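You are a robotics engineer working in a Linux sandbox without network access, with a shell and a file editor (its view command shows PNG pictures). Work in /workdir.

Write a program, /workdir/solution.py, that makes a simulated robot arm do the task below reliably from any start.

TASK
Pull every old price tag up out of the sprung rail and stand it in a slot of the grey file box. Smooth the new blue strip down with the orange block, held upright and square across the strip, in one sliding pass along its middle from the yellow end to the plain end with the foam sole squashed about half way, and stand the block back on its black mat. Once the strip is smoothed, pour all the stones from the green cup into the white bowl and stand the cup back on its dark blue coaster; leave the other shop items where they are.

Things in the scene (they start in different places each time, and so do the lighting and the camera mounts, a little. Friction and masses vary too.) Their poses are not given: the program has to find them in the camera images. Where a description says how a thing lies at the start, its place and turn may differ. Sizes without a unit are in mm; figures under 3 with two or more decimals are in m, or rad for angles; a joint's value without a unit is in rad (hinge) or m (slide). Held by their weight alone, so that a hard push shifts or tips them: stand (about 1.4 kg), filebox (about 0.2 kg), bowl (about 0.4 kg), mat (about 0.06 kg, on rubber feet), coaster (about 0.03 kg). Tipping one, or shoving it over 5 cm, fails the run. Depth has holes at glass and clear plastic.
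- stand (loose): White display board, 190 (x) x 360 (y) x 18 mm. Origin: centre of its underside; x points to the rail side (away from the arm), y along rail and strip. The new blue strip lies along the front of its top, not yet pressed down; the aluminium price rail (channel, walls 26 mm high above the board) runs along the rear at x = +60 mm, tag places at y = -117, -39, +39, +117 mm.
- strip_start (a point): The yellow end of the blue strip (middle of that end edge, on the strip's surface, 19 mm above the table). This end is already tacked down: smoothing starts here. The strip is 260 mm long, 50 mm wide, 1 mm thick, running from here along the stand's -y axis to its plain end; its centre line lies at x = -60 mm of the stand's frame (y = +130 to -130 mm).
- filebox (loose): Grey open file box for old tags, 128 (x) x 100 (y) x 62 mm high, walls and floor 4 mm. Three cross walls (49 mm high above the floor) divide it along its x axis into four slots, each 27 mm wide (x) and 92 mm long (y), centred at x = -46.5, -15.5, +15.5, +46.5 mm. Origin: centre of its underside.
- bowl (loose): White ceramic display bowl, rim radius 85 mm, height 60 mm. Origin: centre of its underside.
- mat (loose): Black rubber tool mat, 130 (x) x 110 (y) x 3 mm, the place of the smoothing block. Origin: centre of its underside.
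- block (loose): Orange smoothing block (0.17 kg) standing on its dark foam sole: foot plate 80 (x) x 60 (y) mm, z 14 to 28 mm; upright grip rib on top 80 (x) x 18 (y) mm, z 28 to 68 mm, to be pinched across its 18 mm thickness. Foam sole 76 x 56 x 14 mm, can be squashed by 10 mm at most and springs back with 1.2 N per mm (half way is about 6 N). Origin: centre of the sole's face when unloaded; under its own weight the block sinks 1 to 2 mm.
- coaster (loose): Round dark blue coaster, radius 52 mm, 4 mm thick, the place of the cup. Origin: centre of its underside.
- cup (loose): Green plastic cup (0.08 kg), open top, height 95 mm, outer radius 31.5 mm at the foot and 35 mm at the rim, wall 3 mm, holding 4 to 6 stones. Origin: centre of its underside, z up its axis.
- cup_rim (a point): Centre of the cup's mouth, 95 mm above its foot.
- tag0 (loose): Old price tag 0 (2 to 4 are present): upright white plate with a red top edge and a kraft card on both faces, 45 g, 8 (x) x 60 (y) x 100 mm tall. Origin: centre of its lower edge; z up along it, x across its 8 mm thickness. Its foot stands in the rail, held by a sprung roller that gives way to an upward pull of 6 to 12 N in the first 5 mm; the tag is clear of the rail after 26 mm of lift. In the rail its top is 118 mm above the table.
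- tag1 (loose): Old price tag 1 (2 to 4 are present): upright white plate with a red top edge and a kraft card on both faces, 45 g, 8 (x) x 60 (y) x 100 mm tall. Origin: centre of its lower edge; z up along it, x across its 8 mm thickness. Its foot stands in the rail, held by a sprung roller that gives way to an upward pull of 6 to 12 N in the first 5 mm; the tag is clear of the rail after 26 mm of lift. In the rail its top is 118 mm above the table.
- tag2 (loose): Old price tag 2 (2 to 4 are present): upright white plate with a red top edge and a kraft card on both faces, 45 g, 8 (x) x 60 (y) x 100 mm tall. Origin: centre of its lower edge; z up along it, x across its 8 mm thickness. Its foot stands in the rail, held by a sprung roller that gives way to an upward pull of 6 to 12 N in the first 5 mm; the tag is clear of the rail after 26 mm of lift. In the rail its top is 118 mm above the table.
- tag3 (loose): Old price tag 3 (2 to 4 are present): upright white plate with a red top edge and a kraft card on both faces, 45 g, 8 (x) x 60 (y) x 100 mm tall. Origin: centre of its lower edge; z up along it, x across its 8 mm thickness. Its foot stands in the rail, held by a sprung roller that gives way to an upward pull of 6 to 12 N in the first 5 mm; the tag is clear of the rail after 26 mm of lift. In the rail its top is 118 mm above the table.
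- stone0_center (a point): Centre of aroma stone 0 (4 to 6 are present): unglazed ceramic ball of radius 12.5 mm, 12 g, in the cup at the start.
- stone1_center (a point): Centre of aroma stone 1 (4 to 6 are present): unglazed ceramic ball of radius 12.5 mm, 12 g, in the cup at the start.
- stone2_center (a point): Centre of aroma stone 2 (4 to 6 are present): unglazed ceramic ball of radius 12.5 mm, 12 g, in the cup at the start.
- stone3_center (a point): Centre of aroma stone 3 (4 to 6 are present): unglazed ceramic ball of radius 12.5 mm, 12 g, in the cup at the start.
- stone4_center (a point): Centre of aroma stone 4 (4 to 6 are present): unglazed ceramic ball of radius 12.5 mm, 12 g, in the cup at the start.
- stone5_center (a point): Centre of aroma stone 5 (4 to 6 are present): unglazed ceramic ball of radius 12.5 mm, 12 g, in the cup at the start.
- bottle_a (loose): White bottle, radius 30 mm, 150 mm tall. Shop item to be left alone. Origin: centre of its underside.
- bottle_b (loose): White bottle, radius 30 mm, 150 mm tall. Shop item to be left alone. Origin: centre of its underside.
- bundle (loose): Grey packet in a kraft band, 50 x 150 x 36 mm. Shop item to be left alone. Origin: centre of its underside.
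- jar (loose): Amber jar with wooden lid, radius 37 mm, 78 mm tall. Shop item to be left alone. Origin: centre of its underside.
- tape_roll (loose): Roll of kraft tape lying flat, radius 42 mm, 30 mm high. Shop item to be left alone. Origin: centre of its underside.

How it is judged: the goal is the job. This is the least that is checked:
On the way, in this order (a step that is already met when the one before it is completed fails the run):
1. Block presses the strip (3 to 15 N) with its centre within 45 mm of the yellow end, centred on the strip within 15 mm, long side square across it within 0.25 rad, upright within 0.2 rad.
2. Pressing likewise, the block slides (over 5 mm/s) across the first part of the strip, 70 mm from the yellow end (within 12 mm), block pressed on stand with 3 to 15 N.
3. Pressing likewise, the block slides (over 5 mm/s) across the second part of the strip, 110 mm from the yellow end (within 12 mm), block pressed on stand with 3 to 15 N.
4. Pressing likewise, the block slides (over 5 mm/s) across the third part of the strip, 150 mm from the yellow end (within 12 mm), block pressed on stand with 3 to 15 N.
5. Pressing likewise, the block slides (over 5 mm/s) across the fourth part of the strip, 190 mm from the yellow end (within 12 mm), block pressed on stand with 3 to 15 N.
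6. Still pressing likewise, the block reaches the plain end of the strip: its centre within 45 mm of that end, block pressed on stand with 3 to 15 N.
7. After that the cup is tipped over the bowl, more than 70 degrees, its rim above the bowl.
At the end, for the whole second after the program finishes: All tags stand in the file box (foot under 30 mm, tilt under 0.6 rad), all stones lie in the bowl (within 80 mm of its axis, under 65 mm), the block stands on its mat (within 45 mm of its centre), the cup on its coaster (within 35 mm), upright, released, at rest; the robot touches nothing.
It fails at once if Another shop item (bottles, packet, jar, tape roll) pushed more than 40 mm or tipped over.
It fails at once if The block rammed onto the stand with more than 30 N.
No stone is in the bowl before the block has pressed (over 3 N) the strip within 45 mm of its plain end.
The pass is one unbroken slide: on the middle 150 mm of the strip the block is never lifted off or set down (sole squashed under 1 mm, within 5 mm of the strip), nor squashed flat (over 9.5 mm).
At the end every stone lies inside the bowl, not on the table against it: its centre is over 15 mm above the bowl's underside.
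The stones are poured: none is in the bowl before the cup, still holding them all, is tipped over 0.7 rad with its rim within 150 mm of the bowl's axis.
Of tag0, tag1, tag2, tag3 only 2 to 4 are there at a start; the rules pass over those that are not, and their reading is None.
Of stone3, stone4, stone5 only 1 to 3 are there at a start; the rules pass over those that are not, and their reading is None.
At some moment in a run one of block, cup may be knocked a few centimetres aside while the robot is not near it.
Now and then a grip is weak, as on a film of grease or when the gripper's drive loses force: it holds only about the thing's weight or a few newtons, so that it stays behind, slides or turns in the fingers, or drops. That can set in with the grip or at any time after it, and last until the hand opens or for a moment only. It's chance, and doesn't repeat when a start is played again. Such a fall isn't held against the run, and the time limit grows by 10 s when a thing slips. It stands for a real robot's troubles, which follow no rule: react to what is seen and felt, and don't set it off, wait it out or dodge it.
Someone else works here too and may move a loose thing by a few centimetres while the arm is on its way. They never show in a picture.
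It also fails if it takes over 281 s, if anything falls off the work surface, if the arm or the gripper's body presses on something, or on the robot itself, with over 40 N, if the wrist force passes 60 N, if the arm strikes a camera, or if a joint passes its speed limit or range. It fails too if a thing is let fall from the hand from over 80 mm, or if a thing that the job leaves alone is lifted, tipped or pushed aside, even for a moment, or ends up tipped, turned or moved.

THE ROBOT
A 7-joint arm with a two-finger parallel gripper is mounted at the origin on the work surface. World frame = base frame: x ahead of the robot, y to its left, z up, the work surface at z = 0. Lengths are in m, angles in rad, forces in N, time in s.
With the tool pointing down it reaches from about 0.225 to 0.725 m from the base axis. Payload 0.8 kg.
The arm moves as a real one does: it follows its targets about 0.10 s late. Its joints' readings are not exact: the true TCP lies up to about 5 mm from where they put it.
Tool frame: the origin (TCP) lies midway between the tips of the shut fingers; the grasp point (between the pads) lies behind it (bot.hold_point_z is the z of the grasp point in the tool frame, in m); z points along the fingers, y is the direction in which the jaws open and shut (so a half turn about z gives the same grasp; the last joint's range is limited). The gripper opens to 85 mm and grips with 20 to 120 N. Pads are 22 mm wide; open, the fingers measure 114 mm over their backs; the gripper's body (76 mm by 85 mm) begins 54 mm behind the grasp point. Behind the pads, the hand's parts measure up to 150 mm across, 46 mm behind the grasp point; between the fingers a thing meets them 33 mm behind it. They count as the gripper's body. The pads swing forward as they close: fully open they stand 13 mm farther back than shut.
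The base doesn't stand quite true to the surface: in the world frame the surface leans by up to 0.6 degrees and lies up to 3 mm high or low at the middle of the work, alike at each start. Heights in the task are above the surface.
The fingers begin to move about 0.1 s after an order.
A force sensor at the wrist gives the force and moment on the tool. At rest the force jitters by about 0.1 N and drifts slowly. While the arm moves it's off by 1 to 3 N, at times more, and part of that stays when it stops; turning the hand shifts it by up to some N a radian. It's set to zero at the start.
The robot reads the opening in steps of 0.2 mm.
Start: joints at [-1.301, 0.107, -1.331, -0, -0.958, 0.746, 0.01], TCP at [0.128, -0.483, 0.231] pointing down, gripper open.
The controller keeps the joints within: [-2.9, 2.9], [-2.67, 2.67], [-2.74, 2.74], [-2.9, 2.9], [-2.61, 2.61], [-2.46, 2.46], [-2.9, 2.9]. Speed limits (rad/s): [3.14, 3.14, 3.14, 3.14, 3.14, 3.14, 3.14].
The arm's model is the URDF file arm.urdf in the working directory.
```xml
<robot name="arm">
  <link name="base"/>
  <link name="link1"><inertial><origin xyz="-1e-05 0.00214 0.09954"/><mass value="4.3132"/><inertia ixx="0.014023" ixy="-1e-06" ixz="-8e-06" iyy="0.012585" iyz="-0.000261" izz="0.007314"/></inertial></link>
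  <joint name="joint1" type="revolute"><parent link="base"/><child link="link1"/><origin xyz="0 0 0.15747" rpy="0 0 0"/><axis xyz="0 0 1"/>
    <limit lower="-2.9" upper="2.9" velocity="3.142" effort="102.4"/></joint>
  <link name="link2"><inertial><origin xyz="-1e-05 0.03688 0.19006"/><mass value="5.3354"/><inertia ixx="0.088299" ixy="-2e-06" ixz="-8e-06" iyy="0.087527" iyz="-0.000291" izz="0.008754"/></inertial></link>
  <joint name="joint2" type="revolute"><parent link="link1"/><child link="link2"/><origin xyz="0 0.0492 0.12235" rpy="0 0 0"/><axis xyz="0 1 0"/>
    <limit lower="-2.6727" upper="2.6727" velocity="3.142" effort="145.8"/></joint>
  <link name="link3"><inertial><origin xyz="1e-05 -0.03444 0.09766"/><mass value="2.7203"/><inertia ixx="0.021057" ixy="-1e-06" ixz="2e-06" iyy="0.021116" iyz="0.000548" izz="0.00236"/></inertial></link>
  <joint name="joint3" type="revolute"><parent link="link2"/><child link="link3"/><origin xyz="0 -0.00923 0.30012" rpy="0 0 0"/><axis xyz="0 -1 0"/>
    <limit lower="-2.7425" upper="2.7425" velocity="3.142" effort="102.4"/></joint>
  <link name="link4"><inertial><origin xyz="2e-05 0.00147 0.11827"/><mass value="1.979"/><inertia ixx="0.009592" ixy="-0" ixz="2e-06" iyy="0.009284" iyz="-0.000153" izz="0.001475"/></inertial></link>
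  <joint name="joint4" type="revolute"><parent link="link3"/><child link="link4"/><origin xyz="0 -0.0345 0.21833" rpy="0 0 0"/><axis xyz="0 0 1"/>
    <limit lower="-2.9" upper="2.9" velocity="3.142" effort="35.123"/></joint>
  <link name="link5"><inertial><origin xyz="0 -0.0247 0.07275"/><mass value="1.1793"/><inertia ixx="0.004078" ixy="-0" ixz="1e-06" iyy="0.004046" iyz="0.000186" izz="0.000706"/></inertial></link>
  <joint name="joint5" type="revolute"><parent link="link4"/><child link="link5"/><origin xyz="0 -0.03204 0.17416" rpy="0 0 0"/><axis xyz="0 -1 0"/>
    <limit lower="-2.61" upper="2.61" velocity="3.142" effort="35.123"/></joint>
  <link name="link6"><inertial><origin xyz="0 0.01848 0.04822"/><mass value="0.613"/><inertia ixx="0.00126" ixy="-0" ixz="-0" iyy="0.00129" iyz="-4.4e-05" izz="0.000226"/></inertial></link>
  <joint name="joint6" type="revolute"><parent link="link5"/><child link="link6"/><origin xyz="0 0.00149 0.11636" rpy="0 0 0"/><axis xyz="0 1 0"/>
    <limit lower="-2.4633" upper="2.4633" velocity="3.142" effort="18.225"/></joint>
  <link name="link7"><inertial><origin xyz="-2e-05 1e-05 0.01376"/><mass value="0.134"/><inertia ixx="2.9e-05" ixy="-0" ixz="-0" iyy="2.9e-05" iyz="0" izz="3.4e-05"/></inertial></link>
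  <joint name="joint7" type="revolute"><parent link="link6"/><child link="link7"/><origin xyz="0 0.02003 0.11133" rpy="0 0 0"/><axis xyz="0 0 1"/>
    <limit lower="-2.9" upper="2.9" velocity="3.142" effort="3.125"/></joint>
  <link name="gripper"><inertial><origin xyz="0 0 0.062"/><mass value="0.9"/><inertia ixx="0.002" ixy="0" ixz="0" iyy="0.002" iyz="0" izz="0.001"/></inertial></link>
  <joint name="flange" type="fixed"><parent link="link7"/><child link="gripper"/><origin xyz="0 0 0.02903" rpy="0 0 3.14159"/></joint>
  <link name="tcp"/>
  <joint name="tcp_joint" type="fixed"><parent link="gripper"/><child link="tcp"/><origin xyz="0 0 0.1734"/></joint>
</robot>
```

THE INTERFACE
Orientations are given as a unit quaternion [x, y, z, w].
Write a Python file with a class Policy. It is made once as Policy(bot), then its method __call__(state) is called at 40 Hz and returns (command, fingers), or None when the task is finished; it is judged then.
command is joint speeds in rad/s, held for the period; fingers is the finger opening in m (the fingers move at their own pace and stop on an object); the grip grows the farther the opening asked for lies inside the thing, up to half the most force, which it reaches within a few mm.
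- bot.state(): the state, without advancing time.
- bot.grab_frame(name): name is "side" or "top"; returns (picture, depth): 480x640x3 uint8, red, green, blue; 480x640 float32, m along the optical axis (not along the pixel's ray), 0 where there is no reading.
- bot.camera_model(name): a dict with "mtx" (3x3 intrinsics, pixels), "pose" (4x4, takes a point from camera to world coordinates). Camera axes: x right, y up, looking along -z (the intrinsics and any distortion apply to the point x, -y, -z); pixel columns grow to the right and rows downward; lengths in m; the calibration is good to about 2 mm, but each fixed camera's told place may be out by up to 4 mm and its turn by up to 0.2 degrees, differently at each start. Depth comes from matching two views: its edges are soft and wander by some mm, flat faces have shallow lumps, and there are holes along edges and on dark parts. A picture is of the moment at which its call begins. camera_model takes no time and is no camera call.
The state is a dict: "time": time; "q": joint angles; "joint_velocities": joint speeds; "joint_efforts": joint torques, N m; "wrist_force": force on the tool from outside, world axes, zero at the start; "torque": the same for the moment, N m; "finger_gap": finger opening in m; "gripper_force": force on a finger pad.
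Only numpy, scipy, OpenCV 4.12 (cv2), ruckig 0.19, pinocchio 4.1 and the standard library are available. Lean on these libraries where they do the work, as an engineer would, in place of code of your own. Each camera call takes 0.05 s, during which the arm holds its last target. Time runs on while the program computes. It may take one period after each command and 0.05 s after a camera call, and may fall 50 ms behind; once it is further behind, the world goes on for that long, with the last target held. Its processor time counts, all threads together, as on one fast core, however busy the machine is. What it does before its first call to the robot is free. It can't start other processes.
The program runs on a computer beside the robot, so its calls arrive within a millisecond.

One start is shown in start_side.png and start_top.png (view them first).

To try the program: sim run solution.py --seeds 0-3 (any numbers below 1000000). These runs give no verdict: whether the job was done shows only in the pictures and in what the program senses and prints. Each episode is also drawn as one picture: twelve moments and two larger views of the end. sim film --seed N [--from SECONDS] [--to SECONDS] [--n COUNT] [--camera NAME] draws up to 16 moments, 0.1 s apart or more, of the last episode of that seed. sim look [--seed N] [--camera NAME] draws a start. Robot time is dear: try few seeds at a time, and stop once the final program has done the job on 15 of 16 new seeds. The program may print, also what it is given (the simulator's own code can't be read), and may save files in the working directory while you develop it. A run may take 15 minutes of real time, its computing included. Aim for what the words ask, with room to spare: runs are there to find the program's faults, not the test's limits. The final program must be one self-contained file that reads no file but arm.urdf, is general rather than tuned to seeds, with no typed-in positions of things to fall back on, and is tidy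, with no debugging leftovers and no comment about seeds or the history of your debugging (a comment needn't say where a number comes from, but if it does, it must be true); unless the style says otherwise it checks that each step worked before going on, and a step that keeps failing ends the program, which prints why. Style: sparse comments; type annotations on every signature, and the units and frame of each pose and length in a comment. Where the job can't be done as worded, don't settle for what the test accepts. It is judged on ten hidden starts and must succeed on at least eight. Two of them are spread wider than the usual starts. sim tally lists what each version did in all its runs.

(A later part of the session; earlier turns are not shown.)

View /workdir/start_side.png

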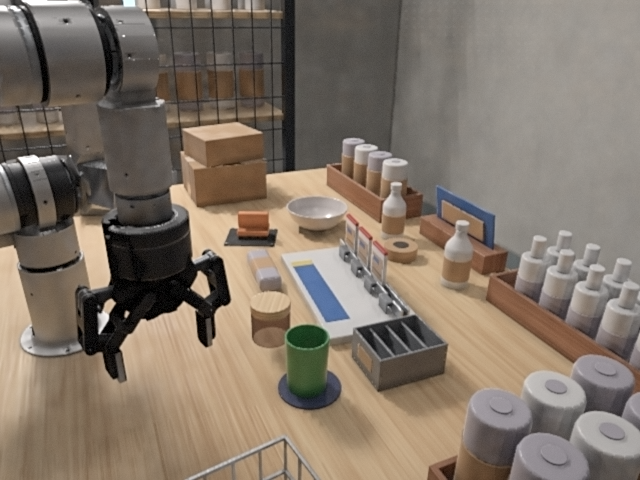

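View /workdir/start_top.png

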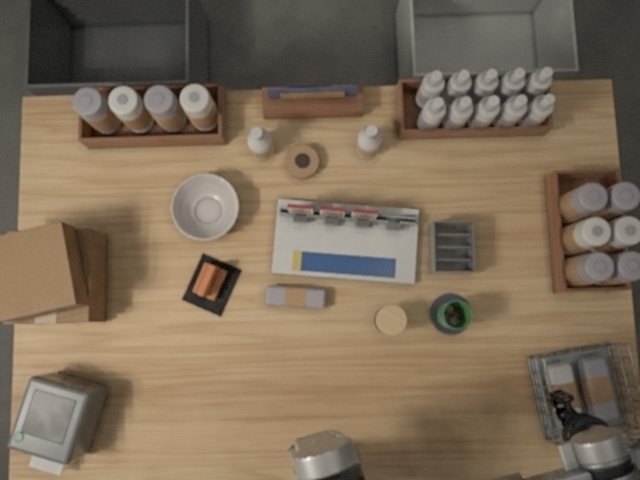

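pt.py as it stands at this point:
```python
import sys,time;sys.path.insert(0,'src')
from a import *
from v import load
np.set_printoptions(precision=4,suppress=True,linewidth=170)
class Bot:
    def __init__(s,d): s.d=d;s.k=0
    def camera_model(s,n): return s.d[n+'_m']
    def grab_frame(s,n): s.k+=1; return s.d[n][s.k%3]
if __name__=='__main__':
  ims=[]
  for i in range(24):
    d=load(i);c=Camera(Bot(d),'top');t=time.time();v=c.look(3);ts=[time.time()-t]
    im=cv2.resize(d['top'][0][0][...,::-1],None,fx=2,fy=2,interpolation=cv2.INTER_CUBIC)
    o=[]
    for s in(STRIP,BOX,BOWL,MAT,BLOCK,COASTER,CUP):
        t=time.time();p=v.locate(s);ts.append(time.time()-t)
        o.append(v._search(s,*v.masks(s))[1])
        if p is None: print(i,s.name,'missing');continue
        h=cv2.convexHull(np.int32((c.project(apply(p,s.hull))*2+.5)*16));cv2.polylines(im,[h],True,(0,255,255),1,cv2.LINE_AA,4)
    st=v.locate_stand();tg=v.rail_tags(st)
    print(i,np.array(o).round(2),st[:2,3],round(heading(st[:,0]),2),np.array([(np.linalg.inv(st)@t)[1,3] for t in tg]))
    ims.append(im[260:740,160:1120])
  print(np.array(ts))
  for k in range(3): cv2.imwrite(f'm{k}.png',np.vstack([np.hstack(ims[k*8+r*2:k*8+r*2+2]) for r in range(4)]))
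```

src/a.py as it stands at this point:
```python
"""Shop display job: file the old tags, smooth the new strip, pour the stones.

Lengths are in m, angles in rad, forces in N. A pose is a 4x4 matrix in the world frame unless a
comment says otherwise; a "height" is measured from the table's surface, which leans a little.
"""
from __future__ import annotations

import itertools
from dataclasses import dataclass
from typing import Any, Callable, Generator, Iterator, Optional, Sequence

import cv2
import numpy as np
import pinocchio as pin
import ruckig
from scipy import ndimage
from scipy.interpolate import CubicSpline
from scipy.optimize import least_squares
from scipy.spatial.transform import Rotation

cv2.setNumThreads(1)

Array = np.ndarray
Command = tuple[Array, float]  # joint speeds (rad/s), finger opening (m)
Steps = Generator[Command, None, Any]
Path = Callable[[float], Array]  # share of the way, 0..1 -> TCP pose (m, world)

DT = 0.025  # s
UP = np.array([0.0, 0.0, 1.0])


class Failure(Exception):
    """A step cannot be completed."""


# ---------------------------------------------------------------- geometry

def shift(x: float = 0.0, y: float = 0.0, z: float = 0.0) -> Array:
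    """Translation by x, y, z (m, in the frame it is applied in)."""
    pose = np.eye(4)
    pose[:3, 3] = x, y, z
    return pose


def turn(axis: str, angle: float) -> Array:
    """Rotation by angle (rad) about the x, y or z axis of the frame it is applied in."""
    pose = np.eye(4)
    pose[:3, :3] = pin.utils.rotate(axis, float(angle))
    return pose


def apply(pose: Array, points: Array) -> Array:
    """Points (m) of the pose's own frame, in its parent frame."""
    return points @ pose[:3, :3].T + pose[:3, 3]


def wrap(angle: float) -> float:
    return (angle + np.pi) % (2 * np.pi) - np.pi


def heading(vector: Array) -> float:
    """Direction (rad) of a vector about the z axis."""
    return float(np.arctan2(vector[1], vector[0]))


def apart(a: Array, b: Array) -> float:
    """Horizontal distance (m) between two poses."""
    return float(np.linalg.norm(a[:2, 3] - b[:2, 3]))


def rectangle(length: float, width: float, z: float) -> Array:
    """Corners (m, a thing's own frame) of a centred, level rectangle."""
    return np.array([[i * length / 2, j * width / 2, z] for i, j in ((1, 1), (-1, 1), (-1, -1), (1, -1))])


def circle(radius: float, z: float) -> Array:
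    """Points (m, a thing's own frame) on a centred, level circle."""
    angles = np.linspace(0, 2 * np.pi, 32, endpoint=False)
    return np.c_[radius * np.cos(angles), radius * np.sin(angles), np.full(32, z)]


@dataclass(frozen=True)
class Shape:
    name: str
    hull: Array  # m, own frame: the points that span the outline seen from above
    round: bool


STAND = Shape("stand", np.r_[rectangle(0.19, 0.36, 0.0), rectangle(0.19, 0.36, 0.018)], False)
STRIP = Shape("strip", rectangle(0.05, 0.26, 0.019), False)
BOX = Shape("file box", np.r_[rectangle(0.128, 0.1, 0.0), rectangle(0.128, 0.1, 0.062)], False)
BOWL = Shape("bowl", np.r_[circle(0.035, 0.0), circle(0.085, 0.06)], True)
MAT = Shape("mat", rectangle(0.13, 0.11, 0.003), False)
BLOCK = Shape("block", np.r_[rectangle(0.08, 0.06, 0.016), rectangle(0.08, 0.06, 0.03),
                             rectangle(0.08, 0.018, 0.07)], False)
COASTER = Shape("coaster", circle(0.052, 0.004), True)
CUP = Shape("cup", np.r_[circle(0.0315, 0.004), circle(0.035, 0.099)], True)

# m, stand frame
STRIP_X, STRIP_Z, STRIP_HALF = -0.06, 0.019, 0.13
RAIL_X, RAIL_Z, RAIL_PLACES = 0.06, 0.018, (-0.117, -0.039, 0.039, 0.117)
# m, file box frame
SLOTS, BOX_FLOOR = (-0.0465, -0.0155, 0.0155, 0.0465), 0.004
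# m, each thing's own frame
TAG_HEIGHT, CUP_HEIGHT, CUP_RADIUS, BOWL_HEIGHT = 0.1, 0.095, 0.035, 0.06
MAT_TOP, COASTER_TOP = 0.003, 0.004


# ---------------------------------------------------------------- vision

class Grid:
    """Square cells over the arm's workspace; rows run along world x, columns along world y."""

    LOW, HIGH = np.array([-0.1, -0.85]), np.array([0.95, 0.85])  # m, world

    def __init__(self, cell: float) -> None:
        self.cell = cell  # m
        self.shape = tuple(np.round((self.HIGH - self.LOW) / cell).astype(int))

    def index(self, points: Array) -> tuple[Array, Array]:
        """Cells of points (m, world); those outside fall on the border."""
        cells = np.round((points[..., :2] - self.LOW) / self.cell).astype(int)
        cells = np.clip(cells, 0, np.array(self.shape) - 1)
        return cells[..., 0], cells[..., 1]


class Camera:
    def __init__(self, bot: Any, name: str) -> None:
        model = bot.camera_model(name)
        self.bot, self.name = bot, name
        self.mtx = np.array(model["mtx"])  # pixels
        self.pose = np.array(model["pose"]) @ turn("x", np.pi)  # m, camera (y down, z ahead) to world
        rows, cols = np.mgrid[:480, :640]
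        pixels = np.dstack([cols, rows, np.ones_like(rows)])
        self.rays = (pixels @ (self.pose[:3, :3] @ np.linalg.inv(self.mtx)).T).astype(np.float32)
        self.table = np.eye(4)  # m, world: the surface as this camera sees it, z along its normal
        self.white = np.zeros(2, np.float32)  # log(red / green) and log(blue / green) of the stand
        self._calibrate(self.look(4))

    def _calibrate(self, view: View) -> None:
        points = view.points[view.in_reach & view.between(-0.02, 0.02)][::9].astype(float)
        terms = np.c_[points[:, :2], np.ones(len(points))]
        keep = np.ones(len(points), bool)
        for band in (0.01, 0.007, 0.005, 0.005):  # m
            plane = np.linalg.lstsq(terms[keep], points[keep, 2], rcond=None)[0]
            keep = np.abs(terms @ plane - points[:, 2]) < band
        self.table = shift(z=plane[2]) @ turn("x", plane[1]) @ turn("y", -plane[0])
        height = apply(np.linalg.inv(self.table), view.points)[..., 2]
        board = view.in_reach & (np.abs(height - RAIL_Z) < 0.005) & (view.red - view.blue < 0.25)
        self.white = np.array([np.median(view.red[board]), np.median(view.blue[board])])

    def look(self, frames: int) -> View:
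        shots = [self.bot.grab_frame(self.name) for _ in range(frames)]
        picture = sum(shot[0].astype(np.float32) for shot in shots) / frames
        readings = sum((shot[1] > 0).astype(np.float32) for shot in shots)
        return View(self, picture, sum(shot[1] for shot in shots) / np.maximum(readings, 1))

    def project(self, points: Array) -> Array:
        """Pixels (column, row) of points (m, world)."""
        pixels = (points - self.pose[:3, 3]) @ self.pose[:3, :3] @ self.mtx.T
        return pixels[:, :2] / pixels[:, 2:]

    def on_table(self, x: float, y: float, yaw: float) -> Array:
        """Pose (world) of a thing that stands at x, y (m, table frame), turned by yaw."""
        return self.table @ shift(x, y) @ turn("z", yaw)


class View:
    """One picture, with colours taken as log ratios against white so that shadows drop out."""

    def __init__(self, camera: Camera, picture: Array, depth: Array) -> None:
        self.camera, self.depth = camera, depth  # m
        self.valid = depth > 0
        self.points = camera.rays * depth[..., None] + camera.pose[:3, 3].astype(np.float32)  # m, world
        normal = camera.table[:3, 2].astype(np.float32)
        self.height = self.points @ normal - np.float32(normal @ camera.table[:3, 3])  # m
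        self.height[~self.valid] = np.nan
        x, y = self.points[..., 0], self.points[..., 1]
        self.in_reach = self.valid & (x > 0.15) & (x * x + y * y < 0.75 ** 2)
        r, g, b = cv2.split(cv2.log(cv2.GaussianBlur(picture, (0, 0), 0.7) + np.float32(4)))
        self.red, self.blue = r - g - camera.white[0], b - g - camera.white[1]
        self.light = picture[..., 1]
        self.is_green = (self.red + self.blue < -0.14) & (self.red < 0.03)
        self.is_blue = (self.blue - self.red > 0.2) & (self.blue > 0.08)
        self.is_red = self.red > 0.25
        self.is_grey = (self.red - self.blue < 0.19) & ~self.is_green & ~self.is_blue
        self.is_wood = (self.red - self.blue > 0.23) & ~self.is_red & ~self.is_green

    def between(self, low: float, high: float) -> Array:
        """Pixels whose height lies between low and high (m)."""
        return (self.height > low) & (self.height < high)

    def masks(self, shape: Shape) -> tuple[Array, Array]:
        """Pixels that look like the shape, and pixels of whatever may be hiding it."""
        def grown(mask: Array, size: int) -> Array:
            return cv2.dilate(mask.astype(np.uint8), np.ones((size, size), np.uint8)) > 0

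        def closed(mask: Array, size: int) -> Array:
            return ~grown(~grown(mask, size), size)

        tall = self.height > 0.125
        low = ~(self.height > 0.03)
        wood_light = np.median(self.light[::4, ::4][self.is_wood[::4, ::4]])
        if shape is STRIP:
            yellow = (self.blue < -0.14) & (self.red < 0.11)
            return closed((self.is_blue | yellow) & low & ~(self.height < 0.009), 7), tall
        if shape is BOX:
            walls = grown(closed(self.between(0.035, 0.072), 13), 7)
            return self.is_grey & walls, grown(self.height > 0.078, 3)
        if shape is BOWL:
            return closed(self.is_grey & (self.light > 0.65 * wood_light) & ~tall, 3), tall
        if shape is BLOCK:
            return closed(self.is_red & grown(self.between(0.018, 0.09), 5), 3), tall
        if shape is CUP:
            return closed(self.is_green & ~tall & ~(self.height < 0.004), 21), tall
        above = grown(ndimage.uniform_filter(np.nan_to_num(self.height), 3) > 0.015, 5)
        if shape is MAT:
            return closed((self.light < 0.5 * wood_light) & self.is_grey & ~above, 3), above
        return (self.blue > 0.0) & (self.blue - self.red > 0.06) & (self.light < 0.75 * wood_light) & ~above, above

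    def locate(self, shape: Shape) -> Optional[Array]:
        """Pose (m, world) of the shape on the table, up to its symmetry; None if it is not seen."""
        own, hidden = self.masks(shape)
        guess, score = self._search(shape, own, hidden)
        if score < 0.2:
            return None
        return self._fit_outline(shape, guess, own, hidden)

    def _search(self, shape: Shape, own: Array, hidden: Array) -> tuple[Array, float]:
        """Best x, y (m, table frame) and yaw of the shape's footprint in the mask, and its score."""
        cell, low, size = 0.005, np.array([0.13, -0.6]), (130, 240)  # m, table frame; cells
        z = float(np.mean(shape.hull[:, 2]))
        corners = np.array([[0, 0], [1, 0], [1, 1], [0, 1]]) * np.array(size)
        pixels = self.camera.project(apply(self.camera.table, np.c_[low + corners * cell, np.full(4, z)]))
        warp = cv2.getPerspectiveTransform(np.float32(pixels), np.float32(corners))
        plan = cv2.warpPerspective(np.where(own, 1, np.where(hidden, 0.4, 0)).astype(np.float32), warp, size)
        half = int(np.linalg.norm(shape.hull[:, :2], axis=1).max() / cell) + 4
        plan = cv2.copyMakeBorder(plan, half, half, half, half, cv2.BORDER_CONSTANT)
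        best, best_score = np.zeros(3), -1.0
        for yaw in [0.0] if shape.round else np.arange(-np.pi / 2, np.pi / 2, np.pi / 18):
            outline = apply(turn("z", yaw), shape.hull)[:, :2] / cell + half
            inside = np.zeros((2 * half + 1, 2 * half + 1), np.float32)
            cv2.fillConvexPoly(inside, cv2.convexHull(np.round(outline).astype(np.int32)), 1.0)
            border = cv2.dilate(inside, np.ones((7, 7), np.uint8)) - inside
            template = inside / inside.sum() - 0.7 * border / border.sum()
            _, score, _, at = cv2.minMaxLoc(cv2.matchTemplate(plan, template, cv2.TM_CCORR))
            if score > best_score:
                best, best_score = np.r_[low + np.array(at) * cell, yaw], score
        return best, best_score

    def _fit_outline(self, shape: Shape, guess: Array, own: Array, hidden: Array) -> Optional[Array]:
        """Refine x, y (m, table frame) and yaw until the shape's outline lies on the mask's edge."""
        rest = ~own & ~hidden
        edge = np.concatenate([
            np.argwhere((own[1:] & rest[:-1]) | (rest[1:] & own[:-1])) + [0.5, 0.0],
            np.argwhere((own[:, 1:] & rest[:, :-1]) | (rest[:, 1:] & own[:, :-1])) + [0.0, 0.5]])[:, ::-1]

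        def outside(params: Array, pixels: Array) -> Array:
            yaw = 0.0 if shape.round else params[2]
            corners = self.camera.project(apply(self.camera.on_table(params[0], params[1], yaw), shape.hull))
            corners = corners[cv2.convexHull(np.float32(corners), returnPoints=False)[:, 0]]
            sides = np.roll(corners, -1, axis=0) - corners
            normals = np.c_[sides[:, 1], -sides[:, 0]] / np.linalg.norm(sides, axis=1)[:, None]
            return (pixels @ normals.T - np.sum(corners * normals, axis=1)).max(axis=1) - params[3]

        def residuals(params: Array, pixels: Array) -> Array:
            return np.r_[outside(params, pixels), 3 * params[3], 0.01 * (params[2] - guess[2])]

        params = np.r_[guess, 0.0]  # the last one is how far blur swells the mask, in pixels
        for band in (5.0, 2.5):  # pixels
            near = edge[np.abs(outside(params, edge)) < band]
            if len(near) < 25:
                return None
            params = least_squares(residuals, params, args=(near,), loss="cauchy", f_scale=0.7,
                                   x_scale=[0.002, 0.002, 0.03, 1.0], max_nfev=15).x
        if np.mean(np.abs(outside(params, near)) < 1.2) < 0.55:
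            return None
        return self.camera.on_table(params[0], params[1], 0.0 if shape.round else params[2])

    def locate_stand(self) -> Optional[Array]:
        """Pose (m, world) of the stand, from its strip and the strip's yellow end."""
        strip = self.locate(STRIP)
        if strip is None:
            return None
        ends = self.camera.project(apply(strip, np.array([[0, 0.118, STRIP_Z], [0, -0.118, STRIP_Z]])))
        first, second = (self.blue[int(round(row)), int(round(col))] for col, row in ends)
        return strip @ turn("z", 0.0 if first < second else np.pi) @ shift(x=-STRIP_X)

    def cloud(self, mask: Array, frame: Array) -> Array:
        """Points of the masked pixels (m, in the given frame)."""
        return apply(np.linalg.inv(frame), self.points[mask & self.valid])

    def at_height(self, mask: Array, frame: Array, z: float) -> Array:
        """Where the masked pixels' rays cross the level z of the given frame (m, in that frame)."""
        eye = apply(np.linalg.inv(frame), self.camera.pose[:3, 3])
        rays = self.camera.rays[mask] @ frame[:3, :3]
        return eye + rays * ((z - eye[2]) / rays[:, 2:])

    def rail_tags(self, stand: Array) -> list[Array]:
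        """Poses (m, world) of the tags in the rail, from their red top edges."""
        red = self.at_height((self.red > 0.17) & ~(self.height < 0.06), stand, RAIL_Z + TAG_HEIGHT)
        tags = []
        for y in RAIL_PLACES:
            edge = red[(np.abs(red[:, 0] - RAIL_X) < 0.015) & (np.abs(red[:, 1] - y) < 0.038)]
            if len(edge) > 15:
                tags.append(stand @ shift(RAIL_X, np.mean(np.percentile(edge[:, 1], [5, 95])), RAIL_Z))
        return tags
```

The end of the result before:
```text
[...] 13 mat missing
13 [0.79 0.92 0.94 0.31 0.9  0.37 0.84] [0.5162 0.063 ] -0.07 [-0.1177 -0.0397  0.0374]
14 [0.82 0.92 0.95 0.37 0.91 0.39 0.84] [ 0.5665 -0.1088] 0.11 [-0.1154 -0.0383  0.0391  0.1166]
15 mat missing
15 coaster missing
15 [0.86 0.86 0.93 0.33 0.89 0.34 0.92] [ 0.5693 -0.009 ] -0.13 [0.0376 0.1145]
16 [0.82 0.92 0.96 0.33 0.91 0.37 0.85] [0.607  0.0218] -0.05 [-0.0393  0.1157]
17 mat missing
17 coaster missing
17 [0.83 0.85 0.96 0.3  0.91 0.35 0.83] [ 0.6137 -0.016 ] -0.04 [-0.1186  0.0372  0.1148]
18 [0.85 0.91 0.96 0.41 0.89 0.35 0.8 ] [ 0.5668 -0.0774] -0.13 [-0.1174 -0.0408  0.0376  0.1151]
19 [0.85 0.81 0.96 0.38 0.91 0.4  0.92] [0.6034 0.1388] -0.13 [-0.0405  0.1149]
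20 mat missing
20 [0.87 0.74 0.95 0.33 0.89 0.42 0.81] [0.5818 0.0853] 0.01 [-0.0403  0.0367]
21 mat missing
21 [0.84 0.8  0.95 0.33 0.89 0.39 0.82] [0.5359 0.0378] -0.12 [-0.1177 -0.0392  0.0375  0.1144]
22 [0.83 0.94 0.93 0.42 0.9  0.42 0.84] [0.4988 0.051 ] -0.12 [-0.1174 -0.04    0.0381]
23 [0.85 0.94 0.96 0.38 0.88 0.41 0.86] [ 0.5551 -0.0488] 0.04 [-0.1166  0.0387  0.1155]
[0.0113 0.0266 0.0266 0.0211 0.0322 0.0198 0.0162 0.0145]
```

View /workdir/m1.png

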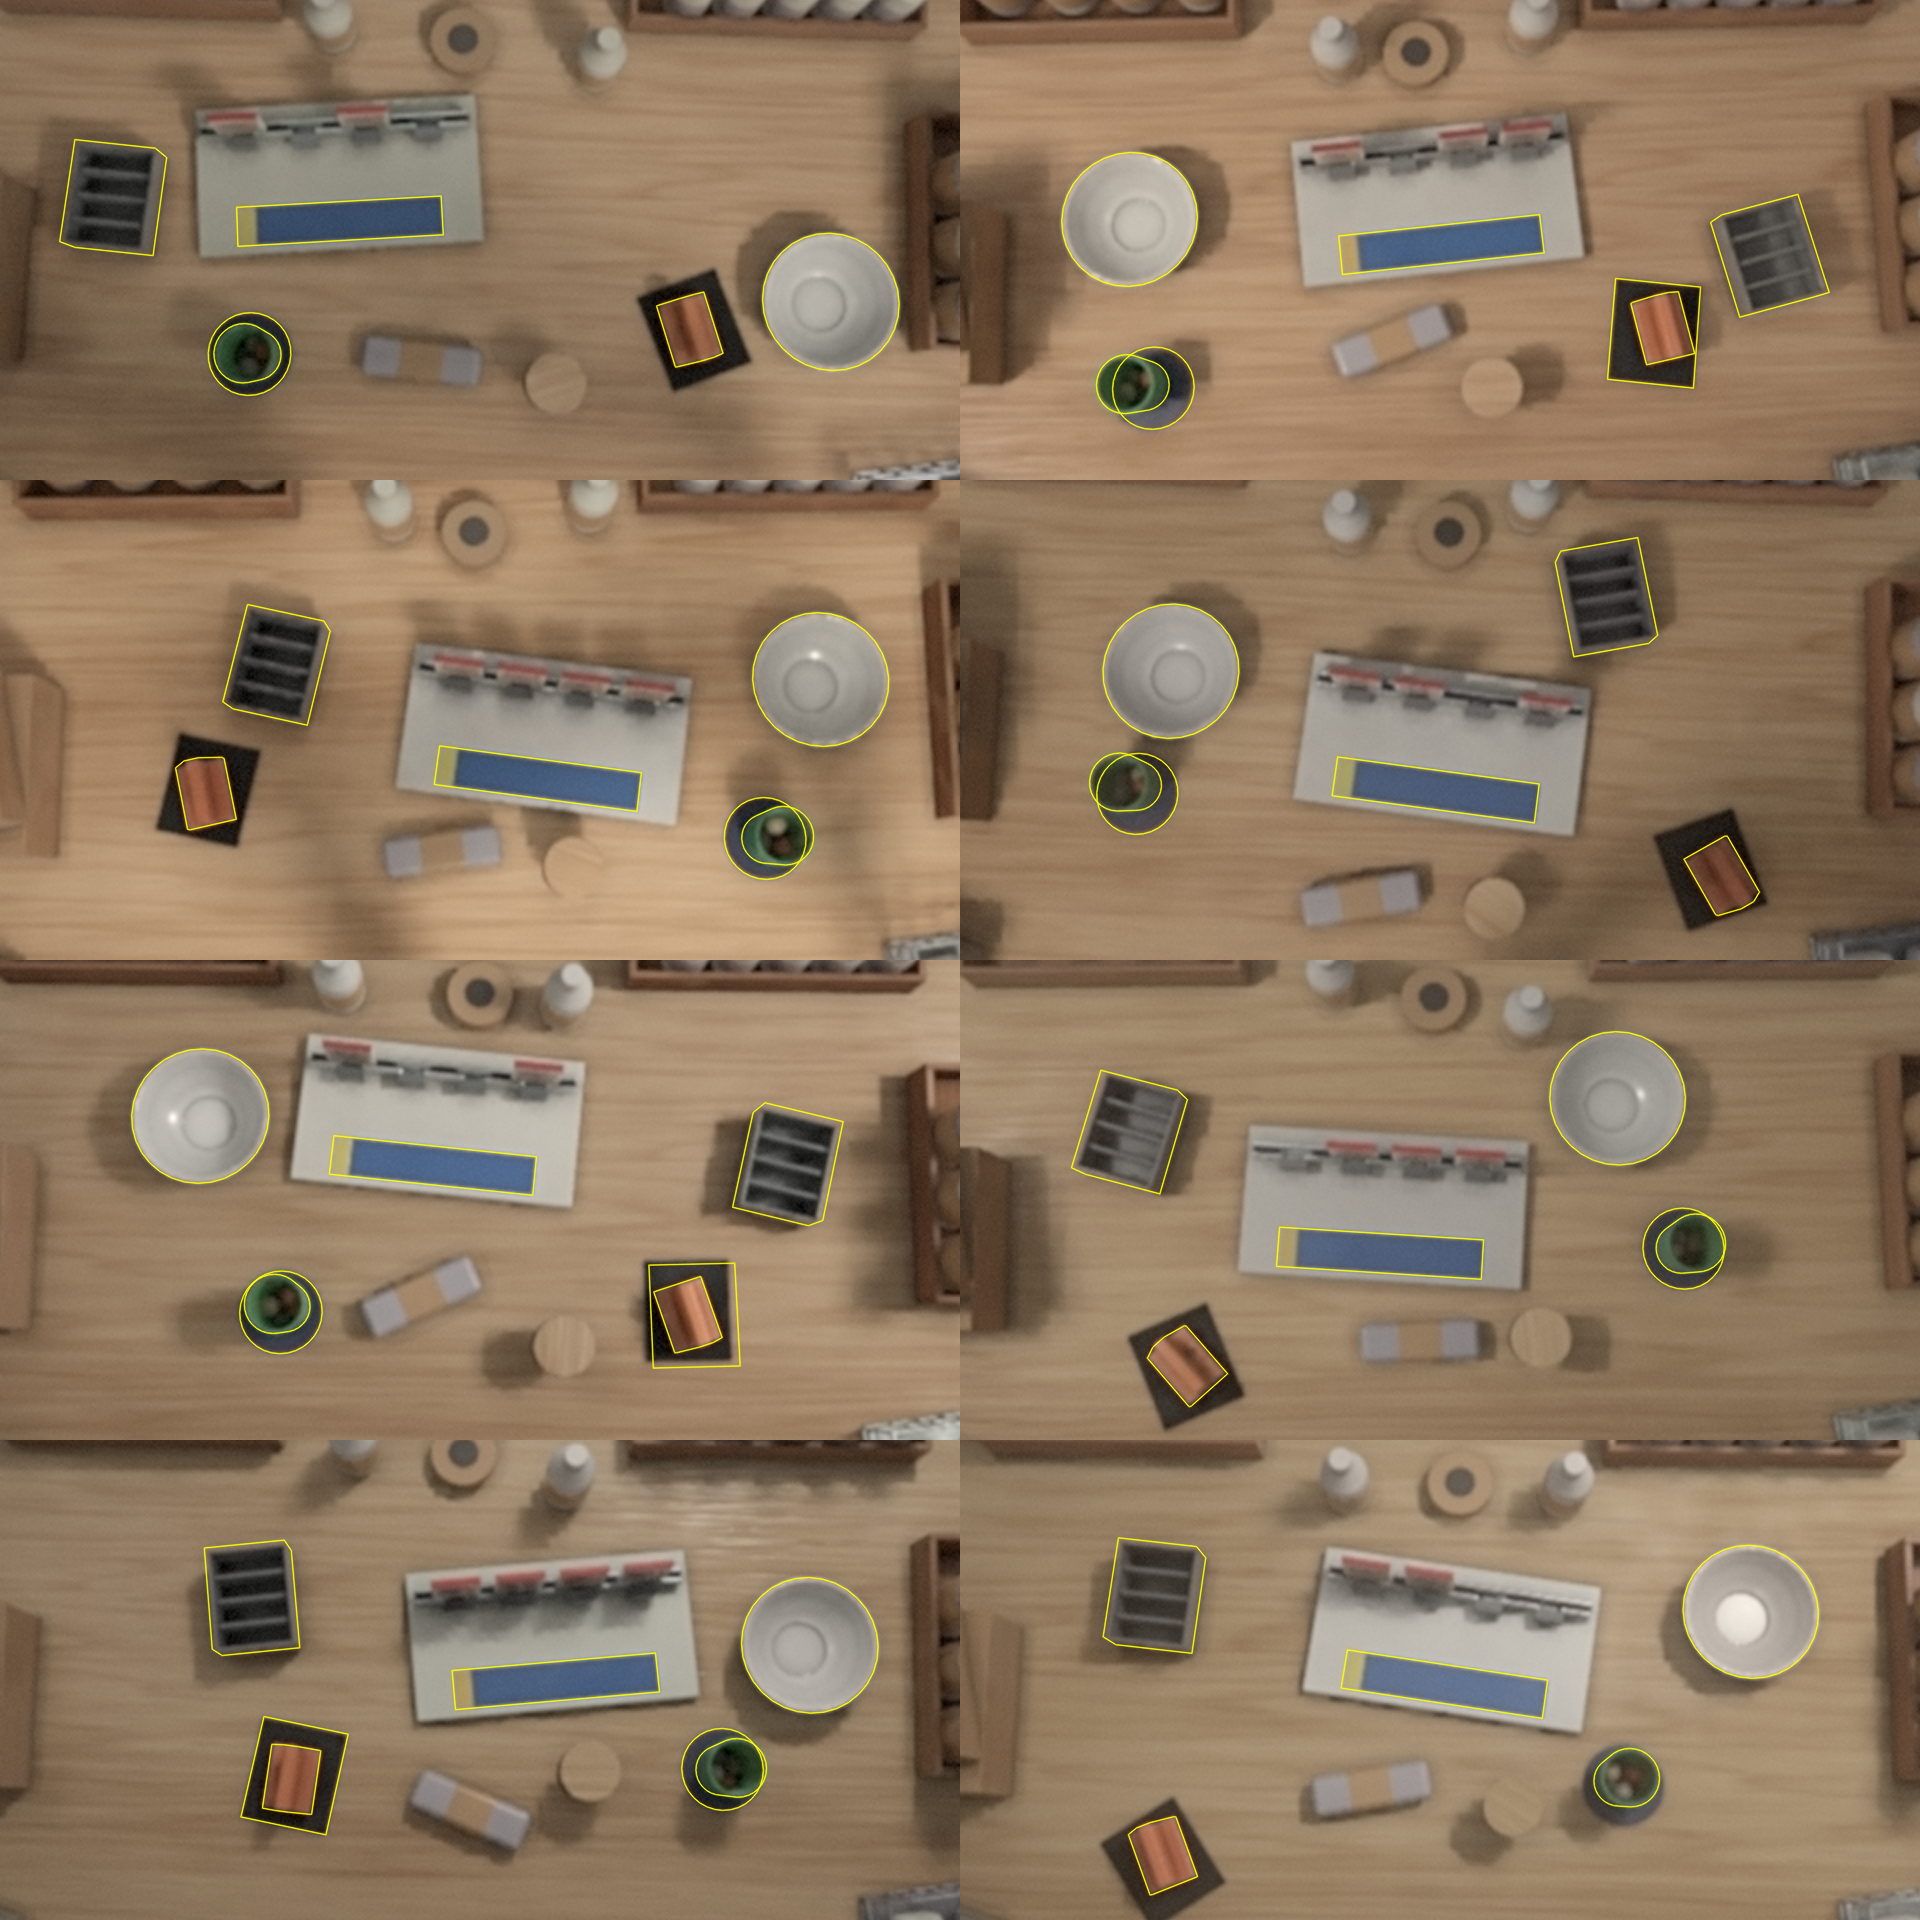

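```bash
cd /workdir; python3 - <<'E'
s=open('src/a.py').read()
a=s.index('        if shape is MAT:');b=s.index('    def locate(')
s=s[:a]+'''        dark = (self.light < 0.6 * wood_light) & ~above
        bluish = (self.blue > 0.0) & (self.blue - self.red > 0.06)
        core = bluish if shape is COASTER else self.is_grey & ~grown(bluish & (self.blue > 0.08), 5)
        return dark & grown(~grown(~(core & dark), 2), 7), above

'''+s[b:]
open('src/a.py','w').write(s)
E
python3 pt.py | grep -v '\[0.[6-9]'; cat > v4.py <<'E'
from pt import *
def conefit(P,x0):
    def f(p):
        r=np.hypot(P[:,0]-p[0],P[:,1]-p[1]);return r-(0.0315+0.0035*(P[:,2]-.004)/.095)
    return least_squares(f,x0,loss='cauchy',f_scale=.002).x
for i in range(24):
    d=load(i);c=Camera(Bot(d),'top');v=c.look(3);c2=Camera(Bot(d),'side');v2=c2.look(3)
    o=[]
    for s in(STRIP,BLOCK,CUP):
        p=v.locate(s);q=np.linalg.inv(c2.table)@p
        own,hid=v2.masks(s)
        if s is CUP: own=v2.is_green
        if s is BLOCK: own=v2.is_red
        p2=v2._fit_outline(s,np.array([q[0,3],q[1,3],heading(q[:,0])]),own,hid)
        o+=list((p2-p)[:2,3]) if p2 is not None else [np.nan]*2
    P=v2.cloud(v2.is_green&v2.between(.015,.085),p);P=P[np.hypot(P[:,0],P[:,1])<.06]
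    o+=list(conefit(P,[0,0]))
    P=v.cloud(v.between(.075,.11),p);P=P[np.hypot(P[:,0],P[:,1])<.05]
    o+=list(conefit(P,[0,0]))
    print(i,(np.array(o)*1000).round(1))
E
python3 v4.py
```

View /workdir/m2.png

```text
11 mat missing
11 coaster missing
15 mat missing
15 coaster missing
17 coaster missing
18 coaster missing
[0.01   0.0224 0.0229 0.0166 0.0285 0.0176 0.0164 0.0125]
0 [-5.5 -6.  -4.6 -4.9 -6.5 -5.  -4.2 -1.5  1.5 -0.1]
1 [ -5.6  -0.9  -8.4 -14.   -3.    0.2  -1.9   0.7   1.5  -1. ]
2 [  3.  -13.    1.3 -14.1   3.7 -11.    5.   -7.1   0.5  -1.8]
3 [-1.2 -0.4 -4.3 -8.3  0.7  0.7  2.7  4.   3.1  0.5]
4 [-0.3 -1.4 -0.9 -2.8 -4.2  0.  -0.6  3.1 -5.5  0. ]
5 [  1.1  -0.3   0.7 -11.7  -0.5   2.1   0.1   2.6   0.4  -1.3]
6 [-3.1 -5.6 -2.5 -6.8 -4.3 -8.5 -2.9 -0.2  0.6  0.7]
7 [-3.9  0.6 -7.6 -0.8 -3.8  3.8 -4.3  4.8 -0.5 -2.7]
8 [-2.7 -6.  -3.4 -6.3 -3.  -8.  -1.7 -2.5  0.3 -2.4]
9 [-10.8  -1.1 -10.4  -3.6 -11.   -0.4 -10.8   1.5  -1.3   1.4]
10 [ 5.2 -0.3  2.7 -3.7  4.8  0.   6.   0.1 -0.1 -3.3]
11 [-2.1  1.2 -2.1 -0.3 -3.7  2.  -1.6  2.   1.8  0. ]
12 [-7.8 -1.  -8.5 -3.2 -8.9 -4.4 -7.5  1.1  0.3 -2.8]
13 [-7.3 -7.1  5.2 -4.3 -6.3 -3.2 -5.8 -2.4 -0.4 -0.1]
14 [ -0.4  -5.3  -1.7 -11.    1.   -3.8   1.5  -2.5   1.2  -1.2]
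15 [-0.9 -4.6 -5.1 -9.5  0.3 -1.7  1.  -1.3 -0.4 -0.3]
16 [-0.6 -1.4 -0.1 -2.6 -2.  -5.6 -0.   2.5  0.7 -1.9]
17 [  1.9  -8.5   0.6 -21.5   3.3  -5.2   3.8  -4.1   1.9   1. ]
18 [ -1.6  -0.8  -3.7 -10.8  -2.5   1.4  -0.9   2.1   0.7   0.1]
19 [ -5.4 -13.   -5.   -9.6  -2.8 -10.3  -3.6  -6.6   0.9  -2.2]
20 [-0.6 -1.7 -1.1 -4.5 -0.9 -4.2  0.8  2.  -3.2  2.7]
21 [ -7.6 -12.5 -11.6 -29.9  -6.8 -10.6  -5.4  -9.8   1.5  -0.8]
22 [-6.  -0.6 -7.4 -2.7 -6.6 -1.9 -6.3  3.  -0.5 -1.6]
23 [-2.8 -2.4 -5.1 -6.  -1.6 -1.8 -0.1  0.4  3.   0.2]
```

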